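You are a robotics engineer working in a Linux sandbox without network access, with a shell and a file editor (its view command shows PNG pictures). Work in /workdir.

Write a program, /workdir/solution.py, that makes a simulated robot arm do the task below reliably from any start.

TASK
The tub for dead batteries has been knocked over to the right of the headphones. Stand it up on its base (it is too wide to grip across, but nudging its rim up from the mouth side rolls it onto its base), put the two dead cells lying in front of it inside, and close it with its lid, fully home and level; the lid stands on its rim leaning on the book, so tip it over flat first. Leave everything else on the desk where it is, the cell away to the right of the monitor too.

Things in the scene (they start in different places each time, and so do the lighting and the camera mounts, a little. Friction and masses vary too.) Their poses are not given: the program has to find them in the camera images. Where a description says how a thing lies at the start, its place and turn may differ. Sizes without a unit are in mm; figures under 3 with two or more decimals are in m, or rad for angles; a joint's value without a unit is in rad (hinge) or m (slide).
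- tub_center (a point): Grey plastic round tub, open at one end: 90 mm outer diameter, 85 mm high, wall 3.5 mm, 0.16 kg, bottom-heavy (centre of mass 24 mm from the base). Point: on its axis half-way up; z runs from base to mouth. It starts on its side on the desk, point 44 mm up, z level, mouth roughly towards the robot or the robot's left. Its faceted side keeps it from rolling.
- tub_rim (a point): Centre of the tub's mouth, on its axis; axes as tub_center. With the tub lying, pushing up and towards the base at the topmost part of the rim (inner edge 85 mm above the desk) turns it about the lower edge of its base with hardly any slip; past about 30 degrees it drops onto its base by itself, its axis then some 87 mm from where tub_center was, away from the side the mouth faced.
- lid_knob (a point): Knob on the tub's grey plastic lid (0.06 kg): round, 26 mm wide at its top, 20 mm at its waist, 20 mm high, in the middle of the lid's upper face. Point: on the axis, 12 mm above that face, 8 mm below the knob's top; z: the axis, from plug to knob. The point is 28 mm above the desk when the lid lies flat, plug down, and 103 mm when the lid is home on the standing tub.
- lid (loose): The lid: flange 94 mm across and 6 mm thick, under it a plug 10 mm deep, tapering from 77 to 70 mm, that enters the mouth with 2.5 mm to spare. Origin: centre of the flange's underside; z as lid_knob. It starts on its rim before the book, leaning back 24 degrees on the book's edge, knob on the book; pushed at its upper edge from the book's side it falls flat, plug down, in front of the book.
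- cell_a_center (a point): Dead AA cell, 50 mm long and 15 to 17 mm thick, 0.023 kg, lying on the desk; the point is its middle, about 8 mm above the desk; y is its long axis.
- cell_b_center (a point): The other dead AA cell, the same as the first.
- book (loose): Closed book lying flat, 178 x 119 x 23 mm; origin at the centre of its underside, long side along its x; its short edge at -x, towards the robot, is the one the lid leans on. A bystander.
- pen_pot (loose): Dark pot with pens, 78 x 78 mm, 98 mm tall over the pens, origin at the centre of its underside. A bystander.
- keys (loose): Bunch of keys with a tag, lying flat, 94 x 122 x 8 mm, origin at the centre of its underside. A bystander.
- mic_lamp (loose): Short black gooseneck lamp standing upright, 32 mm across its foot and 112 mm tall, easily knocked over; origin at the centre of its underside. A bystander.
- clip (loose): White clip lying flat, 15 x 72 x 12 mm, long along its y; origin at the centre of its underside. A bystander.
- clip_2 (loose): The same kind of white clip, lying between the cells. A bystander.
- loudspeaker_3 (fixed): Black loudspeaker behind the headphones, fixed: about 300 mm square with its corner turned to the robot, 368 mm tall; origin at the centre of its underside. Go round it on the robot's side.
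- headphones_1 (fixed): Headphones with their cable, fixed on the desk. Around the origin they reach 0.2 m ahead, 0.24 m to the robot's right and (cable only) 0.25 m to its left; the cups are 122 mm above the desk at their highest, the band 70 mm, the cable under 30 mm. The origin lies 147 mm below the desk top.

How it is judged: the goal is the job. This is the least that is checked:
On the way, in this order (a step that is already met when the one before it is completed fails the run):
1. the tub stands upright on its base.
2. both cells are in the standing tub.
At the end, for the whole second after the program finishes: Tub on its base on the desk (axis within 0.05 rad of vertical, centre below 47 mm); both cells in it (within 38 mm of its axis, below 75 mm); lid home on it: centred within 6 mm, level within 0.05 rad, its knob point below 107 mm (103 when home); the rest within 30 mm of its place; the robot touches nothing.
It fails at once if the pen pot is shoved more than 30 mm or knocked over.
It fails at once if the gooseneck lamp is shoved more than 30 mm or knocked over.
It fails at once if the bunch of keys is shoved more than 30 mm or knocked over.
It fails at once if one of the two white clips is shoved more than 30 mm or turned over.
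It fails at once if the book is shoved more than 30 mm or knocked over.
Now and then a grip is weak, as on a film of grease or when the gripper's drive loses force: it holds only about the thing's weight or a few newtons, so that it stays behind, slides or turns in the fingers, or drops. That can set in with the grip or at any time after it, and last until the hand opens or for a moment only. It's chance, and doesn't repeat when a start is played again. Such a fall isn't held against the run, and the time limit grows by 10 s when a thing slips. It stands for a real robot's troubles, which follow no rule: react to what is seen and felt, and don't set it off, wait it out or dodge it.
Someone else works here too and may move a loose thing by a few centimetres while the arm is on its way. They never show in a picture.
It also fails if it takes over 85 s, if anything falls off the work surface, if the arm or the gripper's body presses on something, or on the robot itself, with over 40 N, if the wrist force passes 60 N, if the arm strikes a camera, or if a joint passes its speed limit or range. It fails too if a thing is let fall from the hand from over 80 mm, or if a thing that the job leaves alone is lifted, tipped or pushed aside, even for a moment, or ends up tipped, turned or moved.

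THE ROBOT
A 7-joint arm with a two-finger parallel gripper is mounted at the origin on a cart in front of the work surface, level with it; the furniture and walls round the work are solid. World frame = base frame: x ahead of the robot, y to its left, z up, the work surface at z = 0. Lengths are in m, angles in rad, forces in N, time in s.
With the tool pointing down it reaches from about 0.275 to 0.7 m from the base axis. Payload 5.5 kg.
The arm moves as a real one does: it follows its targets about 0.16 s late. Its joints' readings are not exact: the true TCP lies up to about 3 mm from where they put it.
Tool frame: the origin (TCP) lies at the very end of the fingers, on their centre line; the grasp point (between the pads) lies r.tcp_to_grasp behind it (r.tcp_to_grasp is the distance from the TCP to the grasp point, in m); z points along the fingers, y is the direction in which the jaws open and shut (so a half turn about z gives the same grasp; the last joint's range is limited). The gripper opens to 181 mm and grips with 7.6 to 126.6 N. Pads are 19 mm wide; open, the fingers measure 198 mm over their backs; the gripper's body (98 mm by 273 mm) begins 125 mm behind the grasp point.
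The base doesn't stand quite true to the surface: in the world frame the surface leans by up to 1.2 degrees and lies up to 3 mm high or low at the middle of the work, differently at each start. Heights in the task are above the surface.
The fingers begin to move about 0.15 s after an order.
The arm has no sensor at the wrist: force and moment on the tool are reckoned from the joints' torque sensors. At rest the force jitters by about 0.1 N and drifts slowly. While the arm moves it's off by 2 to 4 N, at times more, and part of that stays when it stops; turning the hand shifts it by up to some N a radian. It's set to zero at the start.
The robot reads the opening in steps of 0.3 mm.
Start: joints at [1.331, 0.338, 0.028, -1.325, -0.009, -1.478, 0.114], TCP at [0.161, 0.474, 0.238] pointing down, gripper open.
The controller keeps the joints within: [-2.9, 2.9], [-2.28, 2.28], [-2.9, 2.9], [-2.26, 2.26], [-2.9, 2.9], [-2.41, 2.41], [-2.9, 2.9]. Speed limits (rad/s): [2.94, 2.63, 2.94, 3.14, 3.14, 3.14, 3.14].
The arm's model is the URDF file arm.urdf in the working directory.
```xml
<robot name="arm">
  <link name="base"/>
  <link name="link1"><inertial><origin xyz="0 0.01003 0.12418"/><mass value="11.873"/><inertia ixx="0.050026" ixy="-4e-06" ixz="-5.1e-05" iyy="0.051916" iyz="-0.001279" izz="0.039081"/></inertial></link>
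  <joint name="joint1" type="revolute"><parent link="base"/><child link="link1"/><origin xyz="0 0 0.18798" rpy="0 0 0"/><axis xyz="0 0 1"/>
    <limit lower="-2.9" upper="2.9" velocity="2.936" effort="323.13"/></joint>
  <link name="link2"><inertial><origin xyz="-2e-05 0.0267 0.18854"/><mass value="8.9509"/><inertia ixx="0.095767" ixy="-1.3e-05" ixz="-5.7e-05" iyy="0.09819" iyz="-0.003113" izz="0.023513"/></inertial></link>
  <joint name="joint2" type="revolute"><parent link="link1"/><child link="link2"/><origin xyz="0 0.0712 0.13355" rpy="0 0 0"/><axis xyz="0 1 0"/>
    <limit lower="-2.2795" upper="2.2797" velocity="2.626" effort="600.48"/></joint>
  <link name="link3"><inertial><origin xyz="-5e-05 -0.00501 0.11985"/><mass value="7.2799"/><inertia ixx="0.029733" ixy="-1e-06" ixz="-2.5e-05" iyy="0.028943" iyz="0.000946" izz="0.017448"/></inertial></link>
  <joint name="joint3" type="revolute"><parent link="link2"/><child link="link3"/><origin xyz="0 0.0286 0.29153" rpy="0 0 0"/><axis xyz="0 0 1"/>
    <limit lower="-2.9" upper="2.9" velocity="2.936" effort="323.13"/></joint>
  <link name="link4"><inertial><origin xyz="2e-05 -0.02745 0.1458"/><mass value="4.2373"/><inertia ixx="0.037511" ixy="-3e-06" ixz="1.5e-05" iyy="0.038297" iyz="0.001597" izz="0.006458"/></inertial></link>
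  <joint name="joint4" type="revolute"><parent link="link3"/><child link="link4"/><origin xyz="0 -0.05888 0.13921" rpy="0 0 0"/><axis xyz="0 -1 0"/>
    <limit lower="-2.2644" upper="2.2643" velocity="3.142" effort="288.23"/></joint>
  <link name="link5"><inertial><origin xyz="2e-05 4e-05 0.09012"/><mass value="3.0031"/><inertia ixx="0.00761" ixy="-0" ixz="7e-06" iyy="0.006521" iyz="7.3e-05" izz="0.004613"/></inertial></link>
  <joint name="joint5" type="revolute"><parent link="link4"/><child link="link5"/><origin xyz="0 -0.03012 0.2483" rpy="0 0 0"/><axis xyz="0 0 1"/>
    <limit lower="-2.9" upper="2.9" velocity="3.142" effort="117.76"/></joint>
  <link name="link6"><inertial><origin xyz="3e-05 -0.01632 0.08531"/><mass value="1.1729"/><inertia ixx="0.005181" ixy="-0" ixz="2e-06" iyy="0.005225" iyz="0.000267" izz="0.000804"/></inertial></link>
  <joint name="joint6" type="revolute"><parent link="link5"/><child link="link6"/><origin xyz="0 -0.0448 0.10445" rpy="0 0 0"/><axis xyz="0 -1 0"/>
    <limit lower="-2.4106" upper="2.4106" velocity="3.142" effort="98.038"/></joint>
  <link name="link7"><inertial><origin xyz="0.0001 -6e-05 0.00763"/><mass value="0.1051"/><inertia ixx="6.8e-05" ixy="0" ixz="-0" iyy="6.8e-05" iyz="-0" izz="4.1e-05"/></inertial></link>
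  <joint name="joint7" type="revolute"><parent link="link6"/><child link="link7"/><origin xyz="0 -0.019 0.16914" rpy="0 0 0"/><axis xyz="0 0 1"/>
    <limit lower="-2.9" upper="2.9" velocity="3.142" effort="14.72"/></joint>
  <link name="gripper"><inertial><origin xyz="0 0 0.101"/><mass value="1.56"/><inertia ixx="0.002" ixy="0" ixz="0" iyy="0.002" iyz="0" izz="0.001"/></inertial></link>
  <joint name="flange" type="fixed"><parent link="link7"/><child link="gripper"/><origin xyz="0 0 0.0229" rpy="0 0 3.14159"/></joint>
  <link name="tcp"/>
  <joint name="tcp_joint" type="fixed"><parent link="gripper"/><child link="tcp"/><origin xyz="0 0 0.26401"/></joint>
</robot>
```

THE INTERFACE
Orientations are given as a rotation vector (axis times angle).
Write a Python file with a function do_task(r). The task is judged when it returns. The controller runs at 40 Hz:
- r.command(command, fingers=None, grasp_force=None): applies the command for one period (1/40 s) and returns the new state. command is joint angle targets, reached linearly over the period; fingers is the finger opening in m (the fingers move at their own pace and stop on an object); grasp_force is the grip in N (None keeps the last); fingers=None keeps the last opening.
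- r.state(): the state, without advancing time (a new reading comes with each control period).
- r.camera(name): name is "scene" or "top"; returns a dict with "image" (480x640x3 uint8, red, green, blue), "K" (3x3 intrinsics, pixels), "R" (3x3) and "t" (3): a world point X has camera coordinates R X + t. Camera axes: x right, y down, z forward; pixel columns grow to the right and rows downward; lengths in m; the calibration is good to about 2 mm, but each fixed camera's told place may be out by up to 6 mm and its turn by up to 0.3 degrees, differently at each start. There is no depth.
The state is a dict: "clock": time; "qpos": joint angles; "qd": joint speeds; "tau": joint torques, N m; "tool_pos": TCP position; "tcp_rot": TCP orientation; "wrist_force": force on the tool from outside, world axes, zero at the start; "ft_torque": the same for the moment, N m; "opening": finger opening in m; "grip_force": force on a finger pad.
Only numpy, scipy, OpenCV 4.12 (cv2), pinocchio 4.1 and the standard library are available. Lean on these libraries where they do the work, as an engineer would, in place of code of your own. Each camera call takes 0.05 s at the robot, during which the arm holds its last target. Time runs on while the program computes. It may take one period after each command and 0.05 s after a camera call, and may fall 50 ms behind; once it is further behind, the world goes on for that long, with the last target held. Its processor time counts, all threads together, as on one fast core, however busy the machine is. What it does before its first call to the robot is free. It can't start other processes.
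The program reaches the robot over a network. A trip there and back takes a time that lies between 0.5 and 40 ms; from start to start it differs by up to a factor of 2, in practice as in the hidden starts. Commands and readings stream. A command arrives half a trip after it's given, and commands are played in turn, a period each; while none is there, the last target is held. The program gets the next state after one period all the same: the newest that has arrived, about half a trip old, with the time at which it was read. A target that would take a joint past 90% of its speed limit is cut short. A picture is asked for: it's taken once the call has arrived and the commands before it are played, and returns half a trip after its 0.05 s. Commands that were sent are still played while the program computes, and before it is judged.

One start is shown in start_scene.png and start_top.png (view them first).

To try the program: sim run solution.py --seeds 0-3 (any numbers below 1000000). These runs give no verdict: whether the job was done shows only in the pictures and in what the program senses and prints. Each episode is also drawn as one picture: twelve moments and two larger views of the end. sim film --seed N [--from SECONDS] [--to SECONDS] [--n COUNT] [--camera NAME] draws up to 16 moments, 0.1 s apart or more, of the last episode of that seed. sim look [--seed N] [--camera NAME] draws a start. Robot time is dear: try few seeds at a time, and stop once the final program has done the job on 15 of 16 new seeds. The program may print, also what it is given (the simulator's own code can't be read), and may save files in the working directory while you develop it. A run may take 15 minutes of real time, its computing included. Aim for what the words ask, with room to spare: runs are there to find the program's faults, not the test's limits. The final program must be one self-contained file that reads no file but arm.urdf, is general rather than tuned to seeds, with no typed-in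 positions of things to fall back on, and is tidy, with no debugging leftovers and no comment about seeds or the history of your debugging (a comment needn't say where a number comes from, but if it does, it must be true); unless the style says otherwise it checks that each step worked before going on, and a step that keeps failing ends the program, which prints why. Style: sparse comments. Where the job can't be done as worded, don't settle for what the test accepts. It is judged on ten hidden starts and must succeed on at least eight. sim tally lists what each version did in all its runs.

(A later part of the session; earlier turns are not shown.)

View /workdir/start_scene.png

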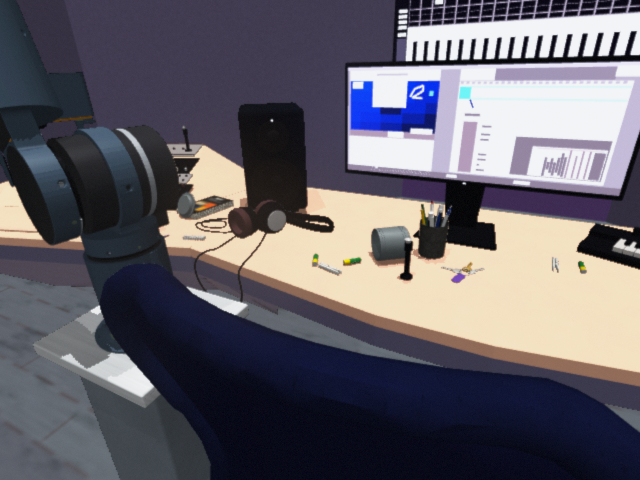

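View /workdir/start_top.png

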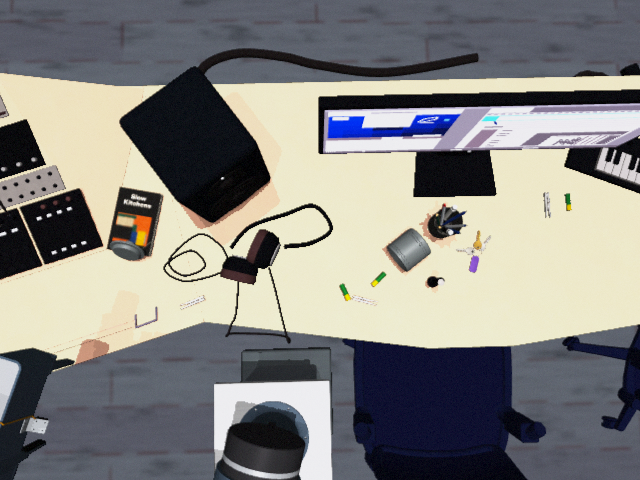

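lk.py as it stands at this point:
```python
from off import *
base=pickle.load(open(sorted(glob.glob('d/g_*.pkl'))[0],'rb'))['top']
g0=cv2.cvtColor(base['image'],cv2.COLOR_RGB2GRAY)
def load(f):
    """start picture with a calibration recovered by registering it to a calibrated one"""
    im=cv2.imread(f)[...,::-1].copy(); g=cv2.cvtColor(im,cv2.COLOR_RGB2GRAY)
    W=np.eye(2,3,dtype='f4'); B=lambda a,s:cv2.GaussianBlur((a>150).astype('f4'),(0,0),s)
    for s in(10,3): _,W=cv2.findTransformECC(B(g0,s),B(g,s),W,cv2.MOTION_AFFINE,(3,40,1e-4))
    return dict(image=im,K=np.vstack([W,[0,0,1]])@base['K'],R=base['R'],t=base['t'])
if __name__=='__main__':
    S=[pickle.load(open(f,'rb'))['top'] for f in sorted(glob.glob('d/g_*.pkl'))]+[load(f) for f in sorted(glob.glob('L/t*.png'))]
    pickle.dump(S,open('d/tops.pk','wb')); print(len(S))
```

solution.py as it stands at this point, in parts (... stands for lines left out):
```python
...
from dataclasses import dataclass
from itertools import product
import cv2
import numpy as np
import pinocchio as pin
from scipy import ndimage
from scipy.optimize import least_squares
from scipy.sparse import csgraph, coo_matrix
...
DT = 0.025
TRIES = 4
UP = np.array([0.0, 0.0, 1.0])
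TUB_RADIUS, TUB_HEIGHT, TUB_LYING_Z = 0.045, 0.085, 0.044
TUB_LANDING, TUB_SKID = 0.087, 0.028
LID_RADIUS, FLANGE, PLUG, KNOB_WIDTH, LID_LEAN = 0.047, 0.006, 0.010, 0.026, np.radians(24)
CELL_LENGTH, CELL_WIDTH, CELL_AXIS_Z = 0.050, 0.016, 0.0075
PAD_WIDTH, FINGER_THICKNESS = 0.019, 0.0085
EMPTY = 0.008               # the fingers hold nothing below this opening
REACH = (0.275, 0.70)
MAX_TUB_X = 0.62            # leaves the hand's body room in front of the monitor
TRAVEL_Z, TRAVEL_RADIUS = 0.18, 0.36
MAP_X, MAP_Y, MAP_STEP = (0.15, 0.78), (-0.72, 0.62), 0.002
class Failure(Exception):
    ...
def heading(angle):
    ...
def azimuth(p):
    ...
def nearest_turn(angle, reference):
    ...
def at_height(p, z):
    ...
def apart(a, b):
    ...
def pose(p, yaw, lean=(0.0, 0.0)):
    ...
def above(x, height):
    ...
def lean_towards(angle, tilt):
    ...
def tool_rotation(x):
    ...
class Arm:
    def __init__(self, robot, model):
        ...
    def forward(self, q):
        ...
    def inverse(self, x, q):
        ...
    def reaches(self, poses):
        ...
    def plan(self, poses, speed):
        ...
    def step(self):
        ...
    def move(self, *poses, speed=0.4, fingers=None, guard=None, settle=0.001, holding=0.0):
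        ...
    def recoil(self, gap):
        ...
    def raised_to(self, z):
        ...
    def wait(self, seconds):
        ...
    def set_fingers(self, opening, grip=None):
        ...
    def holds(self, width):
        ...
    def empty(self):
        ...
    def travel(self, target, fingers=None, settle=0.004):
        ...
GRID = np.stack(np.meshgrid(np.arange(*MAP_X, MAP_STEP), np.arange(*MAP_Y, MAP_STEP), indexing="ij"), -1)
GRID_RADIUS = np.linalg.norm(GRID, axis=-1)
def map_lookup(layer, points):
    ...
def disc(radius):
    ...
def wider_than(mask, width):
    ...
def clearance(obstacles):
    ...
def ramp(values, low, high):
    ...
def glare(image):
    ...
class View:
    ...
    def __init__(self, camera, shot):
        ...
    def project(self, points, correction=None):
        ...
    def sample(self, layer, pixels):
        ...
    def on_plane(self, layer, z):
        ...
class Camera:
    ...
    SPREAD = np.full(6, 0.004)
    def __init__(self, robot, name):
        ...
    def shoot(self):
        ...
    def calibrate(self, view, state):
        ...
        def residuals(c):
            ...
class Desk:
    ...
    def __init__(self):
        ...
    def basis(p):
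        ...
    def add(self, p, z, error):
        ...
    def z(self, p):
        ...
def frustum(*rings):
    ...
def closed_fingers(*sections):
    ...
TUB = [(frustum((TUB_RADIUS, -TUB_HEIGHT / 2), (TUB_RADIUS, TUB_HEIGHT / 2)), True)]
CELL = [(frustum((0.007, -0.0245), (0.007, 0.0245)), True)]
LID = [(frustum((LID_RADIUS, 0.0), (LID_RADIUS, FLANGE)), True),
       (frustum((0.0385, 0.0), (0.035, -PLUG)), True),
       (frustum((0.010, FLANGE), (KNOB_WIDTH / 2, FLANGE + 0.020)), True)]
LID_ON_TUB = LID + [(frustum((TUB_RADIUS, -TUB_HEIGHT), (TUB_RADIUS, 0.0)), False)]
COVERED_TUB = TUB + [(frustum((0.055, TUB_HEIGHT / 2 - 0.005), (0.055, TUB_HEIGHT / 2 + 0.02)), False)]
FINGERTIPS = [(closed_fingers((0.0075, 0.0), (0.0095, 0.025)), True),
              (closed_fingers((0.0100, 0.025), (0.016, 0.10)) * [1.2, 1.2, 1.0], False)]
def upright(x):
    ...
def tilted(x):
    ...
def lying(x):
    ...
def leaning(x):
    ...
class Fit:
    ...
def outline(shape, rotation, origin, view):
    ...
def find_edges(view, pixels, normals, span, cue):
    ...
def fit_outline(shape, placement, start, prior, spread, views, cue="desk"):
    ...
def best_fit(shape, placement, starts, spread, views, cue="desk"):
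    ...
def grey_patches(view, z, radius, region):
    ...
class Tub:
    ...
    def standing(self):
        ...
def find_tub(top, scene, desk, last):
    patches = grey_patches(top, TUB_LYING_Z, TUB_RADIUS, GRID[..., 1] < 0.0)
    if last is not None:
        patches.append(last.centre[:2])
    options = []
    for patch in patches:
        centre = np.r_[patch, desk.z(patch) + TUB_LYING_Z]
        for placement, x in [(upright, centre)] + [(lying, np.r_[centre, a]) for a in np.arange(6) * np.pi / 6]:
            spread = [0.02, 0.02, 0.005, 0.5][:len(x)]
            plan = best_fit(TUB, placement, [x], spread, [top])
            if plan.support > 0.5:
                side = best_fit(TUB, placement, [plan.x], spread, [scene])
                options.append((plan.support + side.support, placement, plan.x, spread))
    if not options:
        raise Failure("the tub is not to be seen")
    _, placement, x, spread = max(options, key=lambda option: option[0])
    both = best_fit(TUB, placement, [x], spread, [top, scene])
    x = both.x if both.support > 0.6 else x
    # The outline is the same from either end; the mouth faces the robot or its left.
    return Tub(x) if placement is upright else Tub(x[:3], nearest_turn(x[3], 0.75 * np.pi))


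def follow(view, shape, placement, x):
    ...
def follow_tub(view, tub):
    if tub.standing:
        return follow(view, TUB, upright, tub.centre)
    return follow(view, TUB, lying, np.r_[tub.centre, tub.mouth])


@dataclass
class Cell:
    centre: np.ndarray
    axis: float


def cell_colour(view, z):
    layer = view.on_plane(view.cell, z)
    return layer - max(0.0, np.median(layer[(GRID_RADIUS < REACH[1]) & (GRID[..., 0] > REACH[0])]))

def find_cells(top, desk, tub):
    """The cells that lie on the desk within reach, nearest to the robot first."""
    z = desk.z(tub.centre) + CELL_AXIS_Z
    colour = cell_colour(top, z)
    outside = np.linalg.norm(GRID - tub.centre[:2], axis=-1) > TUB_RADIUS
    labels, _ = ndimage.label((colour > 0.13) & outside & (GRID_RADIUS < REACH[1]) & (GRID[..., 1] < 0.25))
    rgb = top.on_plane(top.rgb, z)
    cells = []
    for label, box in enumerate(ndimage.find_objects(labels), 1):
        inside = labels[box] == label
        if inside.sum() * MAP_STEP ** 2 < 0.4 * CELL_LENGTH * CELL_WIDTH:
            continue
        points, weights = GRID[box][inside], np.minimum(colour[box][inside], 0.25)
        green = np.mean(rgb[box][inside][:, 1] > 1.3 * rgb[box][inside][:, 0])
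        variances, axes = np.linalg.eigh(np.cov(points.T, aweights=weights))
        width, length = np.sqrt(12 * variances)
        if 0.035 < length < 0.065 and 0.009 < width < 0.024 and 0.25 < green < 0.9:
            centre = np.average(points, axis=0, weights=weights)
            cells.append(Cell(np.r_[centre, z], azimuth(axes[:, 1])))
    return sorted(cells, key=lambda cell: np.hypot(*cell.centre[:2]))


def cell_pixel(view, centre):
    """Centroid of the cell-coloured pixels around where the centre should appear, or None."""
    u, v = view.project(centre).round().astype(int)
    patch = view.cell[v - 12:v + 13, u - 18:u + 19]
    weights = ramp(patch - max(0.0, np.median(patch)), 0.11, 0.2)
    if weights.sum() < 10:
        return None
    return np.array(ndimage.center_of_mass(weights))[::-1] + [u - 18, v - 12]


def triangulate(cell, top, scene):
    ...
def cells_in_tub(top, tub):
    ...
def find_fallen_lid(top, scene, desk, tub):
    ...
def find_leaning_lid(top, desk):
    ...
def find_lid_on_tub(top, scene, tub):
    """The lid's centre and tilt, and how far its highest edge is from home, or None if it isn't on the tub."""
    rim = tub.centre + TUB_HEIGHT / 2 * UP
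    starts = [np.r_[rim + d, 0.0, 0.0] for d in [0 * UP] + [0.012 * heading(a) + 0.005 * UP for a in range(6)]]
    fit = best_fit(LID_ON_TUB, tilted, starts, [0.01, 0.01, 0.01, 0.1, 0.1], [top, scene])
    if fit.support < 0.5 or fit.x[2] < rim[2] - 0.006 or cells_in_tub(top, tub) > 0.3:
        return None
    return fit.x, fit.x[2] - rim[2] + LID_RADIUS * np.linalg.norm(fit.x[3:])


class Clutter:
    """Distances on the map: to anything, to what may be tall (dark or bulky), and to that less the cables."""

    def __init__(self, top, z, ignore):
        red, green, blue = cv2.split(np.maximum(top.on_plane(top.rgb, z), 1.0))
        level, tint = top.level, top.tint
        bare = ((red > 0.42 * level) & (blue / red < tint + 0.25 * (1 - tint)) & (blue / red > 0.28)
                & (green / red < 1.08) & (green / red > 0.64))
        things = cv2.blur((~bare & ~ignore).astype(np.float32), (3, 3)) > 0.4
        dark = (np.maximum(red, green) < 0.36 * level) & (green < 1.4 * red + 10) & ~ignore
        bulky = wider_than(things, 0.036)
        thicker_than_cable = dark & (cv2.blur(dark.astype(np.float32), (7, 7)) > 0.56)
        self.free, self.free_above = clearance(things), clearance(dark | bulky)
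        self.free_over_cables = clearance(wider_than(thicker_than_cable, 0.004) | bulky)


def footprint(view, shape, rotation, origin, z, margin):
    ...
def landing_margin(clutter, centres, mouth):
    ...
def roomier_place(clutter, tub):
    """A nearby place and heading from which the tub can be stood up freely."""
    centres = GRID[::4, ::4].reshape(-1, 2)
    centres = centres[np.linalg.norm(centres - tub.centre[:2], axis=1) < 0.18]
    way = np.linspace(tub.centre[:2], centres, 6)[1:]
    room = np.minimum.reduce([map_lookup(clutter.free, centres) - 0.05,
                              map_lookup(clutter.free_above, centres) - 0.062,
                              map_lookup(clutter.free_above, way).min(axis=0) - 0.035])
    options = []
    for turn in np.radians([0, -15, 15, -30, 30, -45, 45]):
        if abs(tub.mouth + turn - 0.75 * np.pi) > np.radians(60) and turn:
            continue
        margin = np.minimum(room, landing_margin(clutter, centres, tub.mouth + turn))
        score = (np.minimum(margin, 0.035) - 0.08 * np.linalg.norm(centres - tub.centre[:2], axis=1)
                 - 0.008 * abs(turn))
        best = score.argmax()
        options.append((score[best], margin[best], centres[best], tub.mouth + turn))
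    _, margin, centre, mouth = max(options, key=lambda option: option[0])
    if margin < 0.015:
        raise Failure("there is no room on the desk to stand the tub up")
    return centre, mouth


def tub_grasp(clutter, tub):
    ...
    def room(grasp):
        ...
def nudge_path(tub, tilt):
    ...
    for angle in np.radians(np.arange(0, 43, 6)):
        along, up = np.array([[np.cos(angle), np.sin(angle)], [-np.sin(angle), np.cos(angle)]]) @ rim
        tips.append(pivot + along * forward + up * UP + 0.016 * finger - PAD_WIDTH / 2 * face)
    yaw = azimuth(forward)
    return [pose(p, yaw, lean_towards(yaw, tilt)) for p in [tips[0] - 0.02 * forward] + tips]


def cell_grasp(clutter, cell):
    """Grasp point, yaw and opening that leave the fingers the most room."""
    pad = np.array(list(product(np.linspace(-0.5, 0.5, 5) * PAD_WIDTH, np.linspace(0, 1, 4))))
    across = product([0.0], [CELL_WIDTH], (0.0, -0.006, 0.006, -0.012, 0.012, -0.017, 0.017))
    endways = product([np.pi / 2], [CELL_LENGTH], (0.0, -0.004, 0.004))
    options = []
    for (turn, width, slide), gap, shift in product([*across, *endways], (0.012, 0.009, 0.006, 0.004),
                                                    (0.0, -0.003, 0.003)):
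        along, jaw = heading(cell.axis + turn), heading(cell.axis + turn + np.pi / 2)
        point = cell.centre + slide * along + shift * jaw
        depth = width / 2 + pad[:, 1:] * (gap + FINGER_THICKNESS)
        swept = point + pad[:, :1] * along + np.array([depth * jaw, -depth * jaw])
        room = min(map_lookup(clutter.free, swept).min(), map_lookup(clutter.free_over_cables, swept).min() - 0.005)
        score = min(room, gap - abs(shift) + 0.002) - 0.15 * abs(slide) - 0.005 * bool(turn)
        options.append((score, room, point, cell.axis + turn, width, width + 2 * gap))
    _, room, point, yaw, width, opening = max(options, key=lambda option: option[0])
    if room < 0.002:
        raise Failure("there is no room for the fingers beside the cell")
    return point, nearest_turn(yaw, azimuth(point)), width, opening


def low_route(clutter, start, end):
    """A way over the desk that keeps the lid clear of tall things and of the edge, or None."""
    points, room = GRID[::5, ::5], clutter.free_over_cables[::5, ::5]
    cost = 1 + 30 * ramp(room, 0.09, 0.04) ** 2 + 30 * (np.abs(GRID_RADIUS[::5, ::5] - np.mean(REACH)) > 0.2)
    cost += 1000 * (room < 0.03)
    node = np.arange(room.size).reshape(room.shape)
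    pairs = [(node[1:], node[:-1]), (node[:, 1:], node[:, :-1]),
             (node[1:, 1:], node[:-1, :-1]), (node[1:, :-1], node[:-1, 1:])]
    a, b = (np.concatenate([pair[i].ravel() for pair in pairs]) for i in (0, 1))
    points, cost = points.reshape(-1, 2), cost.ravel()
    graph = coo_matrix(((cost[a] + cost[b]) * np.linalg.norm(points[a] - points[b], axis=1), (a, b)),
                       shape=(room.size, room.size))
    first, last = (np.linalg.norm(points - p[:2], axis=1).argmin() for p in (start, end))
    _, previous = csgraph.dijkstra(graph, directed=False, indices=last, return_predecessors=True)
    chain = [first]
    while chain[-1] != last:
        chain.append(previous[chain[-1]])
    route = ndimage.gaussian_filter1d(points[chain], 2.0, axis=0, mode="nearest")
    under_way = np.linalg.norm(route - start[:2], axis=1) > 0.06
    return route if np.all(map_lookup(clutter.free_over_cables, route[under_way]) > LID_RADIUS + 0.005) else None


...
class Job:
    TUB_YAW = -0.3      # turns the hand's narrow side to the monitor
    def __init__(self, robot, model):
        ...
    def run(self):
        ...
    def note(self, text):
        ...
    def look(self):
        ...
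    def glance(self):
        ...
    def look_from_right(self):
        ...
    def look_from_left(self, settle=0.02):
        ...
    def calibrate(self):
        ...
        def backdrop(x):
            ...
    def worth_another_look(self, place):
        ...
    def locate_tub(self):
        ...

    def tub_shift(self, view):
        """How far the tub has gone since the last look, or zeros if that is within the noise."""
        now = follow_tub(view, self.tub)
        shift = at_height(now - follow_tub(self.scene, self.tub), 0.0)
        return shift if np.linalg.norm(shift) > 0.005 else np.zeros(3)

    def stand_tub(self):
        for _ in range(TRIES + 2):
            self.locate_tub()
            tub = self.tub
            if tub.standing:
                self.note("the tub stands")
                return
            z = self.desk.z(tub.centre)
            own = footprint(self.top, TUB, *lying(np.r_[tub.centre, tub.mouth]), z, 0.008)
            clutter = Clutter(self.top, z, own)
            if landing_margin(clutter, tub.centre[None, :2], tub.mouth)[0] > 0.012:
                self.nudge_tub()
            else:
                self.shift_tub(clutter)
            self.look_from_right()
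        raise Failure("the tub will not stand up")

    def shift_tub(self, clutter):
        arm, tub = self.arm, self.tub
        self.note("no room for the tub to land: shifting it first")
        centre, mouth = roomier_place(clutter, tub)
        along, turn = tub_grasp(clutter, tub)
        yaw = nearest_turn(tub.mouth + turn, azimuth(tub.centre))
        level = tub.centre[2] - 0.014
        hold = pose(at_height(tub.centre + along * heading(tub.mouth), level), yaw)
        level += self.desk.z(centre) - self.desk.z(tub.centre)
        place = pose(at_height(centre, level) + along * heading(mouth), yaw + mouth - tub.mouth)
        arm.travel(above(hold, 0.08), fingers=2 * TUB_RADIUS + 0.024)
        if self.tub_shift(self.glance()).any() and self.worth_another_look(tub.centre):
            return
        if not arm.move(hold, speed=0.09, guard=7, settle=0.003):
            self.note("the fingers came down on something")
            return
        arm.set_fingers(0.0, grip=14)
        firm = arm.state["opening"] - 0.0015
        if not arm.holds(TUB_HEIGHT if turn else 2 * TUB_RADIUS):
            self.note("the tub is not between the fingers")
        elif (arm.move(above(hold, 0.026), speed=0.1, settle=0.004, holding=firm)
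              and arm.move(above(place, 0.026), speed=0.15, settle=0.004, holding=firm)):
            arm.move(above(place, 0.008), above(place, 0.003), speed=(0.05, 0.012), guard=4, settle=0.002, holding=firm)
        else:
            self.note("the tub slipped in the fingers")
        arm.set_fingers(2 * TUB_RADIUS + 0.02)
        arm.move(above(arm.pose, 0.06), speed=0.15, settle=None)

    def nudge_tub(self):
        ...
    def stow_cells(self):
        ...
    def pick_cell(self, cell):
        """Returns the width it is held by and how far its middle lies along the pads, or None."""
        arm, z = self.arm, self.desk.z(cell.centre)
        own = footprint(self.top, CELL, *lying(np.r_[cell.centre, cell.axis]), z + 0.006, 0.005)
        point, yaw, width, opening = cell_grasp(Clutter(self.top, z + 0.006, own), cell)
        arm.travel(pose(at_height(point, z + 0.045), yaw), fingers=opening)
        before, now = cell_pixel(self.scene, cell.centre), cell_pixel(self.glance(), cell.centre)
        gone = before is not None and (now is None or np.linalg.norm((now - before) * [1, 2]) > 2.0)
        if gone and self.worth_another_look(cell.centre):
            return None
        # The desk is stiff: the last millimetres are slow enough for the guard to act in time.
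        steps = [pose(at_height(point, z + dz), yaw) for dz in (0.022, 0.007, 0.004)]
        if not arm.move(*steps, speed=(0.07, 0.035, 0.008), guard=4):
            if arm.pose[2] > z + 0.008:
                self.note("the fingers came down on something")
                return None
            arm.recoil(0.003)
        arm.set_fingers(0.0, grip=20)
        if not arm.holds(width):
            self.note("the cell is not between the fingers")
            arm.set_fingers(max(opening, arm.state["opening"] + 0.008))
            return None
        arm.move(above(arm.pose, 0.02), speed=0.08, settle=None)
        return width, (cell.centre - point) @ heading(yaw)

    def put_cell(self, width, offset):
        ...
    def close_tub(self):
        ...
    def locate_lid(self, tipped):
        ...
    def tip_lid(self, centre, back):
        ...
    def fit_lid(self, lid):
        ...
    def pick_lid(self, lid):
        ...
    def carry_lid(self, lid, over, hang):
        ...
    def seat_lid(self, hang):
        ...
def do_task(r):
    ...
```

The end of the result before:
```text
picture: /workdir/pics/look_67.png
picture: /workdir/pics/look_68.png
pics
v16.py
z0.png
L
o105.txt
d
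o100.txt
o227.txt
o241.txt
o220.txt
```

```bash
cd /workdir && cp pics/look_67.png L/u305.png && cp pics/look_68.png L/u302.png && cat > t7.py <<'E'
from lk import *
S=[load(f'L/u{s}.png') for s in (305,302,300,303)]
out=[]
for c in S:
    top=View(Camera(None,'top'),c); d=Desk()
    tub=find_tub(top,top,d,None); cells=find_cells(top,d,tub); print(cells)
    for c_ in cells:
        own=footprint(top,CELL,*lying(np.r_[c_.centre,c_.axis]),.006,.005)
        cl=Clutter(top,.006,own); g=cell_grasp(cl,c_); print(g[0]-c_.centre,g[1:])
        m=np.clip(top.on_plane(top.rgb,.006),0,255).astype('u1')[...,::-1].copy()
        i,j=((c_.centre[:2]-GRID[0,0])/MAP_STEP).round().astype(int)
        m2=m.copy(); m2[cl.free==0]=(255,100,0); m2[own]=m2[own]//2
        f=lambda m:cv2.resize(m[i-30:i+31,j-30:j+31],None,fx=4,fy=4,interpolation=cv2.INTER_NEAREST)
        a,b=f(m),f(m2)
        al,jw=heading(g[1]),heading(g[1]+np.pi/2)
        for s in(1,-1):
            P=np.array([g[0]+u*al*PAD_WIDTH/2+s*jw*(g[3]/2+v*FINGER_THICKNESS) for u,v in((-1,0),(1,0),(1,1),(-1,1))])
            P=(((P[:,:2]-GRID[0,0])/MAP_STEP-[i-30,j-30]+.5)*4)[:,::-1]
            cv2.polylines(a,[P.round().astype('i4')],True,(0,0,255))
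        out.append(np.vstack([a,b])[:, :])
cv2.imwrite('z0.png',np.hstack(out))
E
python3 t7.py
```

View /workdir/z0.png

```text
[Cell(centre=array([ 0.3142, -0.3089,  0.0075]), axis=np.float64(2.1464965942895495)), Cell(centre=array([ 0.4446, -0.0522,  0.0075]), axis=np.float64(1.0714781702473504))]
[0. 0. 0.] (np.float64(-0.9950960593002439), 0.016, 0.04)
[0. 0. 0.] (np.float64(1.0714781702473504), 0.016, 0.04)
[Cell(centre=array([ 0.4302, -0.016 ,  0.0075]), axis=np.float64(1.3414529435240352)), Cell(centre=array([ 0.3459, -0.3834,  0.0075]), axis=np.float64(2.45935892121203))]
[ 0.0002 -0.0124  0.    ] (np.float64(1.3414529435240352), 0.016, 0.034)
[0. 0. 0.] (np.float64(-0.6822337323777629), 0.016, 0.04)
[Cell(centre=array([ 0.3238, -0.333 ,  0.0075]), axis=np.float64(1.5190569875338773))]
[0. 0. 0.] (np.float64(-1.6225356660559158), 0.016, 0.04)
[Cell(centre=array([ 0.3903, -0.27  ,  0.0075]), axis=np.float64(1.2315654231162074)), Cell(centre=array([ 0.444 , -0.1922,  0.0075]), axis=np.float64(1.0200558135731985))]
[0. 0. 0.] (np.float64(-1.9100272304735855), 0.016, 0.04)
[0. 0. 0.] (np.float64(1.0200558135731987), 0.016, 0.04)
```

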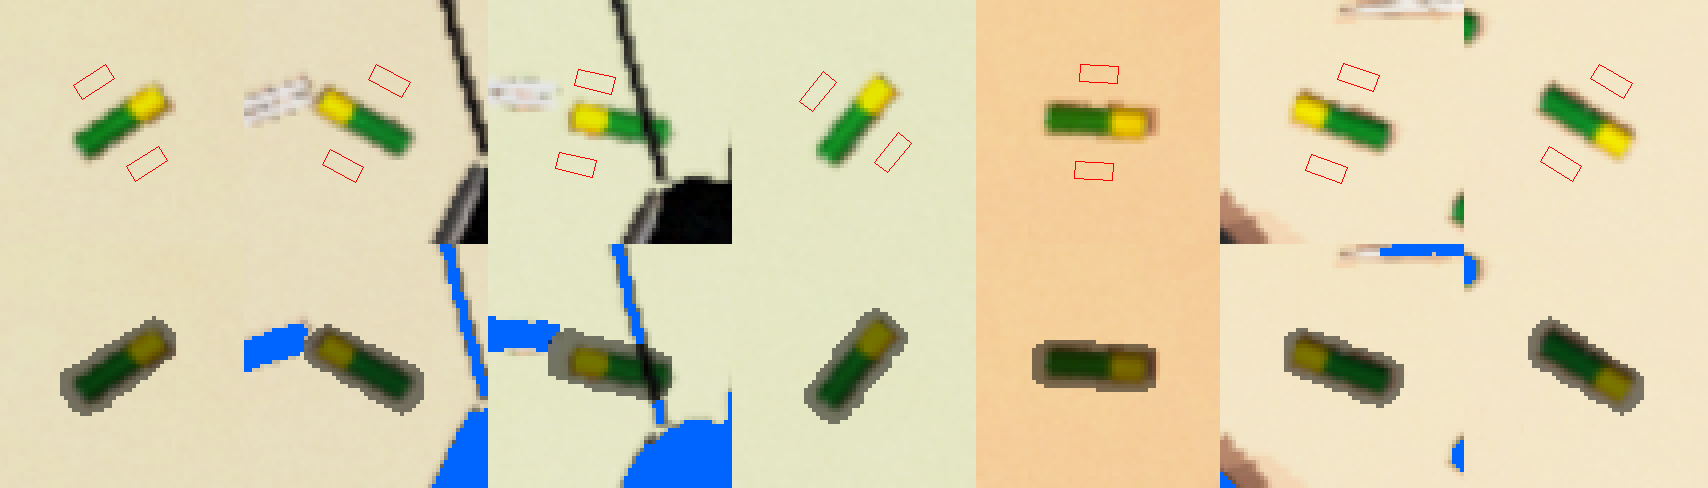

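```bash
cd /workdir && ls -t o*.txt | head -3; ls -t *.txt | head -20; grep -l "302" /tmp/bash_jobs.*/*/stdout 2>/dev/null | xargs grep -l "slipped" | head; 
```

```text
o105.txt
o100.txt
o227.txt
o105.txt
o100.txt
o227.txt
o241.txt
o220.txt
inj3.txt
inj2.txt
inj1.txt
wrap.txt
```

```bash
cd /workdir && sim film --seed 302 --from 16 --to 40 --n 16 --camera scene
```

```text
picture: /workdir/pics/part_2_302.png
```

View /workdir/pics/part_2_302.png

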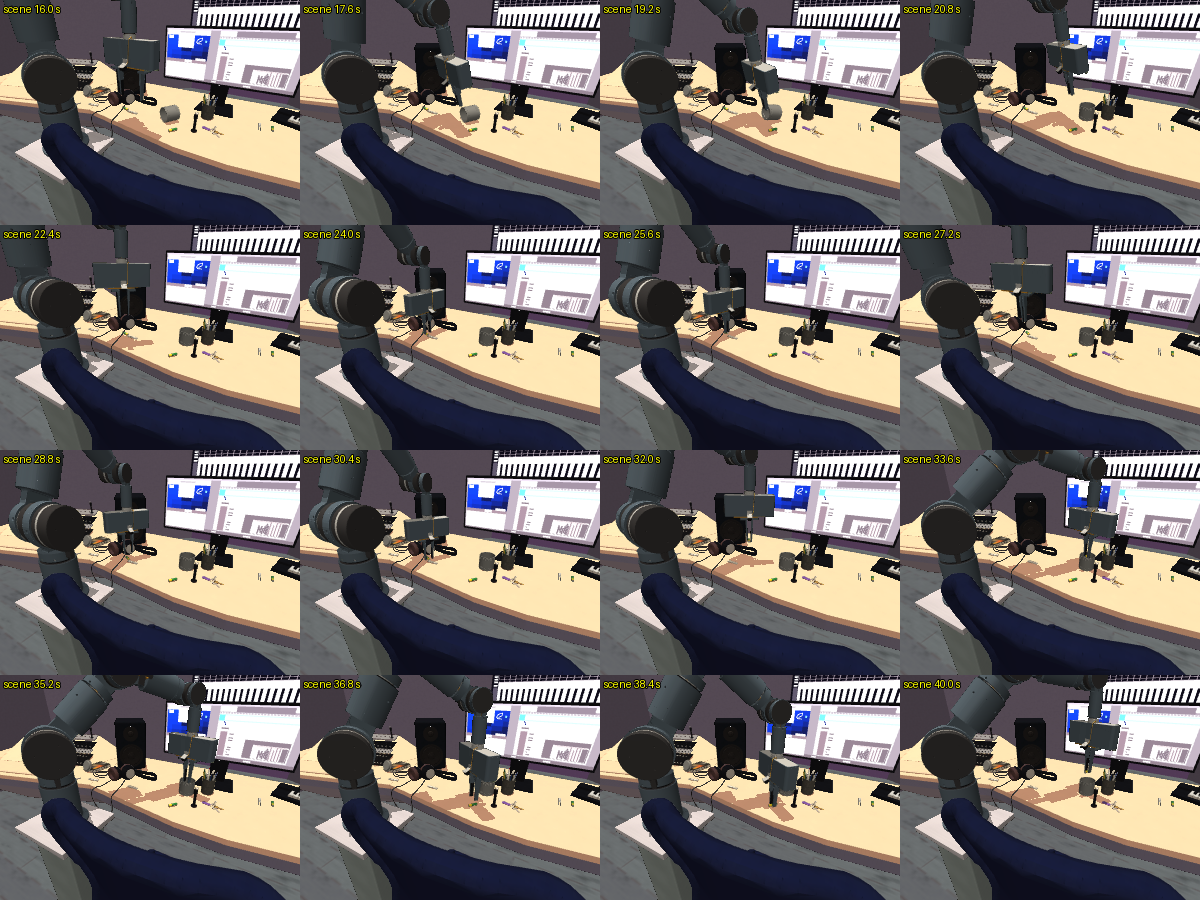

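```bash
cd /workdir && sim film --seed 302 --from 22.2 --to 27.4 --n 2 --camera top && python3 -c "
import cv2,glob,os
f=max(glob.glob('pics/part*302.png'),key=os.path.getmtime); im=cv2.imread(f); print(im.shape,f)
cv2.imwrite('z0.png',cv2.resize(im,None,fx=1.5,fy=1.5,interpolation=cv2.INTER_CUBIC))"
```

View /workdir/z0.png

```text
picture: /workdir/pics/part_3_302.png
(450, 1200, 3) pics/part_3_302.png
```

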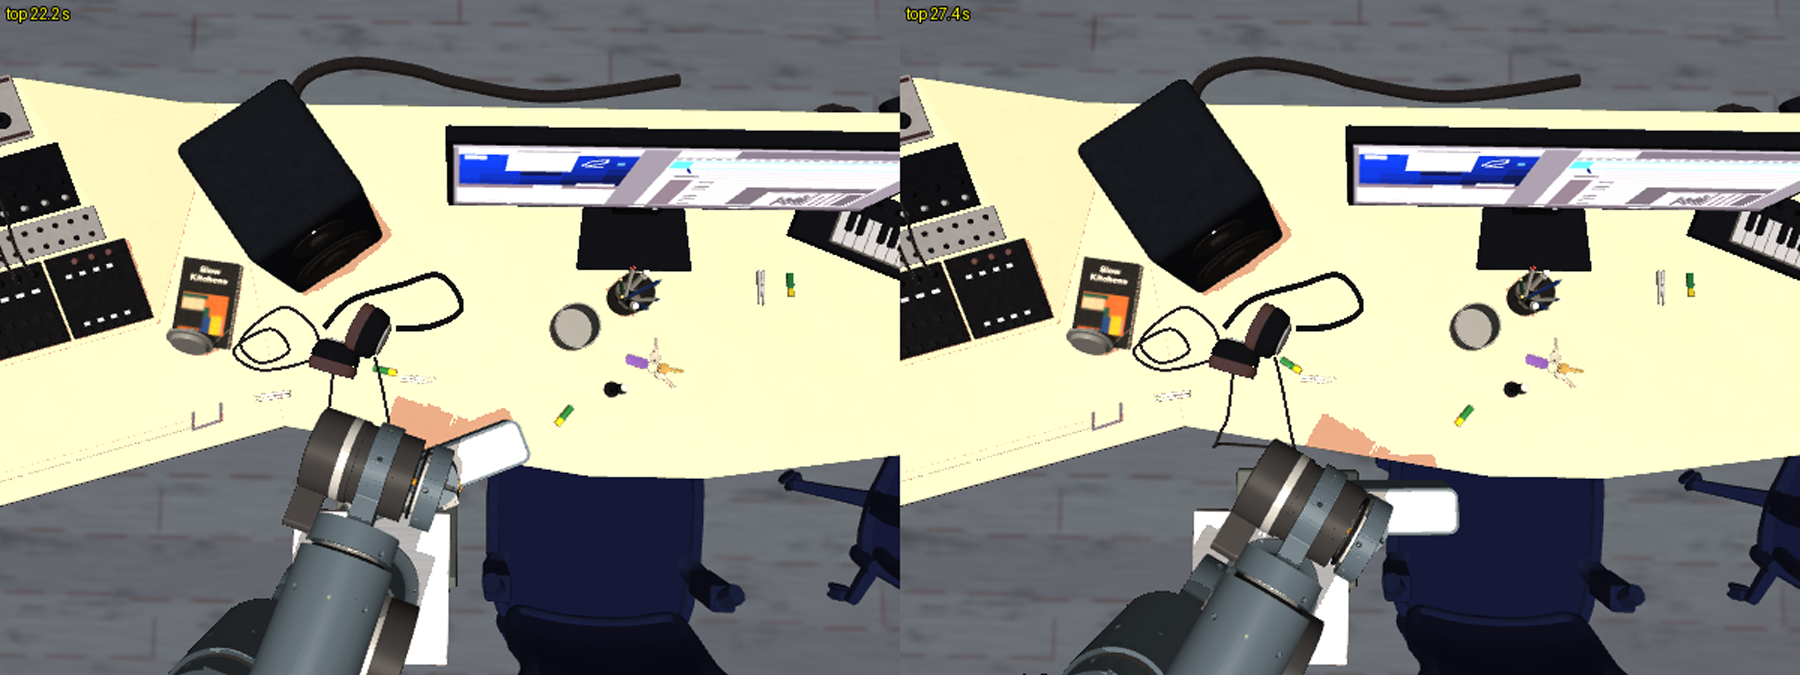

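```bash
cd /workdir && cat > e.py <<'E'
s=open('solution.py').read()
def rep(a,b):
    global s
    assert s.count(a)==1,(s.count(a),a); s=s.replace(a,b)
rep('''    colour = cell_colour(top, z)
    outside = np.linalg.norm(GRID - tub.centre[:2], axis=-1) > TUB_RADIUS
    labels, _ = ndimage.label((colour > 0.13) & outside & (GRID_RADIUS < REACH[1]) & (GRID[..., 1] < 0.25))
    rgb = top.on_plane(top.rgb, z)
''','''    colour, rgb = cell_colour(top, z), top.on_plane(top.rgb, z)
    outside = np.linalg.norm(GRID - tub.centre[:2], axis=-1) > TUB_RADIUS
    coloured = (colour > 0.13) & outside & (GRID_RADIUS < REACH[1]) & (GRID[..., 1] < 0.25)
    gaps = cv2.morphologyEx(coloured.astype(np.uint8), cv2.MORPH_CLOSE, disc(0.006)) > coloured
    under_cable = gaps & (rgb.max(axis=2) < 0.4 * top.level)
    colour[under_cable] = 0.25
    labels, _ = ndimage.label(coloured | under_cable)
''')
rep('''        green = np.mean(rgb[box][inside][:, 1] > 1.3 * rgb[box][inside][:, 0])
''','''        red, green, _ = rgb[box][inside].T
        two_toned = np.mean(green > 0.97 * red) > 0.25 and np.mean(green < 1.15 * red) > 0.1
''')
rep("and 0.25 < green < 0.9:","and two_toned:")
rep('''    if weights.sum() < 10:
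        return None
    return np.array(ndimage.center_of_mass(weights))[::-1] + [u - 18, v - 12]
''','''    labels, count = ndimage.label(ndimage.binary_dilation(weights > 0))
    blobs = [np.array(ndimage.center_of_mass(weights, labels, i))[::-1] + [u - 18, v - 12]
             for i in range(1, count + 1) if weights[labels == i].sum() >= 10]
    return min(blobs, key=lambda blob: apart(blob, (u, v)), default=None)
''')
rep('"""Centroid of the cell-coloured pixels around where the centre should appear, or None."""','"""Centroid of the cell-coloured blob nearest to where the centre should appear, or None."""')
rep('''    axis: float

''','''    axis: float

    def plan_view(self):
        spots = np.array(list(product(np.linspace(-0.5, 0.5, 11) * CELL_LENGTH, (-0.008, 0.0, 0.008))))
        return self.centre + spots @ [heading(self.axis), heading(self.axis + np.pi / 2)]

''')
rep('''    """Distances on the map: to anything, to what may be tall (dark or bulky), and to that less the cables."""
''','''    """Distances on the map to anything, to what may be tall (dark or bulky), and to either less the cables."""
''')
rep('''        self.free_over_cables = clearance(wider_than(thicker_than_cable, 0.004) | bulky)
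''','''        tall = wider_than(thicker_than_cable, 0.004) | bulky
        self.free_over_cables = clearance(tall)
        self.free_under_cables = clearance(tall | (things & (clearance(dark) > 0.006)))
''')
rep('''def cell_grasp(clutter, cell):
    """Grasp point, yaw and opening that leave the fingers the most room."""
    pad = np.array(list(product(np.linspace(-0.5, 0.5, 5) * PAD_WIDTH, np.linspace(0, 1, 4))))
''','''def finger_sweep(point, yaw, width, gap):
    """Points on the desk that the fingers cover as they close this gap on either side of a thing."""
    pad = np.array(list(product(np.linspace(-0.5, 0.5, 5) * PAD_WIDTH, np.linspace(0, 1, 4))))
    depth = (width / 2 + pad[:, 1:] * (gap + FINGER_THICKNESS)) * heading(yaw + np.pi / 2)
    return np.vstack(point + pad[:, :1] * heading(yaw) + [depth, -depth])


def cell_grasp(clutter, cell):
    """Grasp point, yaw and opening that leave the fingers the most room and push the cell into nothing."""
''')
rep('''    options = []
    for (turn, width, slide), gap, shift in product([*across, *endways], (0.012, 0.009, 0.006, 0.004),
                                                    (0.0, -0.003, 0.003)):
        along, jaw = heading(cell.axis + turn), heading(cell.axis + turn + np.pi / 2)
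        point = cell.centre + slide * along + shift * jaw
        depth = width / 2 + pad[:, 1:] * (gap + FINGER_THICKNESS)
        swept = point + pad[:, :1] * along + np.array([depth * jaw, -depth * jaw])
''','''    options, body = [], cell.plan_view()
    for (turn, width, slide), gap, shift in product([*across, *endways], (0.012, 0.009, 0.006, 0.004),
                                                    (0.0, -0.003, 0.003)):
        along, jaw = heading(cell.axis + turn), heading(cell.axis + turn + np.pi / 2)
        point = cell.centre + slide * along + shift * jaw
        swept = finger_sweep(point, cell.axis + turn, width, gap)
''')
rep('''        score = min(room, gap - abs(shift) + 0.002) - 0.15 * abs(slide) - 0.005 * bool(turn)
''','''        beside_cell = map_lookup(clutter.free_under_cables, body + shift * jaw).min()
        score = (min(room, gap - abs(shift) + 0.002, 0.011) + min(beside_cell, 0.008)
                 - 0.15 * abs(slide) - 0.1 * abs(shift) - 0.005 * bool(turn))
''')
rep('''def low_route(''','''def way_out(clutter, body, fingers):
    """A short slide over the desk after which the held cell can rise without brushing or snagging anything."""
    def room(shift):
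        return min(map_lookup(clutter.free_under_cables, body + shift).min(),
                   map_lookup(clutter.free, fingers + shift).min(), 0.012)

    def score(shift):
        under_way = [room(share * shift) for share in (0.2, 0.4, 0.6, 0.8, 1.0)]
        if min(under_way) < min(at_start, 0.007) - 0.0005:
            return -np.inf
        overhead = min(map_lookup(clutter.free, body + shift).min(), 0.012)
        return overhead + np.mean(under_way) - 0.15 * np.linalg.norm(shift)

    stay = np.zeros(3)
    at_start = room(stay)
    if map_lookup(clutter.free, np.vstack([body, fingers])).min() > 0.009:
        return stay
    return max([stay] + [far * heading(a) for far in (0.005, 0.01, 0.017, 0.025) for a in np.arange(16) * np.pi / 8],
               key=score)


def low_route(''')
rep('''        point, yaw, width, opening = cell_grasp(Clutter(self.top, z + 0.006, own), cell)
''','''        clutter = Clutter(self.top, z + 0.006, own)
        point, yaw, width, opening = cell_grasp(clutter, cell)
''')
rep('''        arm.move(above(arm.pose, 0.02), speed=0.08, settle=None)
        return width, (cell.centre - point) @ heading(yaw)
''','''        offset = (cell.centre - point) @ heading(yaw)
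        body = cell.plan_view() + point + offset * heading(yaw) - cell.centre
        slide = way_out(clutter, body, finger_sweep(point, yaw, width, 0.0))
        if slide.any():
            arm.move(pose(arm.pose[:3] + slide + 0.003 * UP, yaw), speed=0.025, guard=8, settle=0.002)
        arm.move(above(arm.pose, 0.02), speed=0.08, settle=None)
        return width, offset
''')
rep('''    def stand_tub(self):
        for _''','''    def stand_tub(self):
        wanted = 0.012
        for _''')
rep('''tub.mouth)[0] > 0.012:
                self.nudge_tub()
            else:
                self.shift_tub(clutter)
''','''tub.mouth)[0] > wanted:
                self.nudge_tub()
            elif self.shift_tub(clutter):
                wanted = 0.004
''')
rep('''        arm, tub = self.arm, self.tub
        self.note("no room''','''        """Carry the lying tub to where it has room to land; returns whether it got there."""
        arm, tub = self.arm, self.tub
        self.note("no room''')
rep('''self.worth_another_look(tub.centre):
            return
        if not arm.move(hold, speed=0.09, guard=7, settle=0.003):
            self.note("the fingers came down on something")
            return
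''','''self.worth_another_look(tub.centre):
            return False
        if not arm.move(hold, speed=0.09, guard=7, settle=0.003):
            self.note("the fingers came down on something")
            return False
''')
rep('''        arm.set_fingers(2 * TUB_RADIUS + 0.02)
        arm.move(above(arm.pose, 0.06), speed=0.15, settle=None)
''','''        arm.set_fingers(2 * TUB_RADIUS + 0.02)
        arm.move(above(arm.pose, 0.06), speed=0.15, settle=None)
        return apart(arm.pose, place) < 0.003
''')
open('solution.py','w').write(s)
E
python3 e.py && cat > t7.py <<'E'
from lk import *
import time
S=[load(f'L/u{s}.png') for s in (305,302,300,303)]+pickle.load(open('d/tops.pk','rb'))
out=[]
for k,c in enumerate(S):
    top=View(Camera(None,'top'),c); d=Desk()
    tub=find_tub(top,top,d,None); cells=find_cells(top,d,tub)
    if len(cells)!=2: print(k,cells)
    for c_ in cells:
        own=footprint(top,CELL,*lying(np.r_[c_.centre,c_.axis]),.006,.005)
        t0=time.time();cl=Clutter(top,.006,own); g=cell_grasp(cl,c_); t1=time.time()
        al,jw=heading(g[1]),heading(g[1]+np.pi/2)
        body=c_.plan_view()+g[0]+((c_.centre-g[0])@al)*al-c_.centre
        w=way_out(cl,body,finger_sweep(g[0],g[1],g[2],0))
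        if not (w.any() or apart(g[0],c_.centre)>1e-4 or g[3]<.039 or g[2]>.02): continue
        print(k,g[0]-c_.centre,g[2:],w,round(t1-t0,3),round(time.time()-t1,3))
        m=np.clip(top.on_plane(top.rgb,.006),0,255).astype('u1')[...,::-1].copy()
        i,j=((c_.centre[:2]-GRID[0,0])/MAP_STEP).round().astype(int)
        m2=m.copy(); m2[cl.free==0]=(255,100,0);m2[cl.free_under_cables==0]=(255,0,200); m2[own]=m2[own]//2
        f=lambda m:cv2.resize(m[i-30:i+31,j-30:j+31],None,fx=4,fy=4,interpolation=cv2.INTER_NEAREST)
        a,b=f(m),f(m2)
        px=lambda P:(((P[:,:2]-GRID[0,0])/MAP_STEP-[i-30,j-30]+.5)*4)[:,::-1].round().astype('i4')
        for s in(1,-1):
            cv2.polylines(a,[px(np.array([g[0]+u*al*PAD_WIDTH/2+s*jw*(g[3]/2+v*FINGER_THICKNESS) for u,v in((-1,0),(1,0),(1,1),(-1,1))]))],True,(0,0,255))
        cv2.polylines(a,[cv2.convexHull(px(body+w))],True,(255,0,0))
        out.append(np.vstack([a,b]))
while len(out)%7: out.append(out[0]*0)
cv2.imwrite('z0.png',np.vstack([np.hstack(out[i:i+7]) for i in range(0,len(out),7)]))
E
python3 t7.py
```

View /workdir/z0.png

```text
0 [ 0.0026 -0.0014  0.    ] (0.016, 0.04) [0.0071 0.0071 0.    ] 0.017 0.007
1 [-0.0033 -0.0167  0.    ] (0.016, 0.034) [0. 0. 0.] 0.018 0.007
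12 [0. 0. 0.] (0.016, 0.04) [0.0035 0.0035 0.    ] 0.017 0.007
18 [0. 0. 0.] (0.016, 0.028) [0. 0. 0.] 0.017 0.0
23 [0. 0. 0.] (0.016, 0.034) [0. 0. 0.] 0.018 0.0
24 [-0.0025  0.0017  0.    ] (0.016, 0.04) [-0.0038  0.0092  0.    ] 0.018 0.007
28 [-0.004  -0.0045  0.    ] (0.016, 0.034) [0. 0. 0.] 0.019 0.0
47 [-0.0098 -0.0139  0.    ] (0.016, 0.024) [ 0.0038 -0.0092  0.    ] 0.019 0.007
52 [0. 0. 0.] (0.016, 0.034) [0. 0. 0.] 0.018 0.0
61 [0. 0. 0.] (0.016, 0.034) [0. 0. 0.] 0.018 0.0
71 [ 0.0169 -0.0021  0.    ] (0.016, 0.034) [0. 0. 0.] 0.018 0.0
71 [0. 0. 0.] (0.016, 0.034) [0. 0. 0.] 0.018 0.0
75 [0. 0. 0.] (0.016, 0.04) [0.0038 0.0092 0.    ] 0.017 0.007
```

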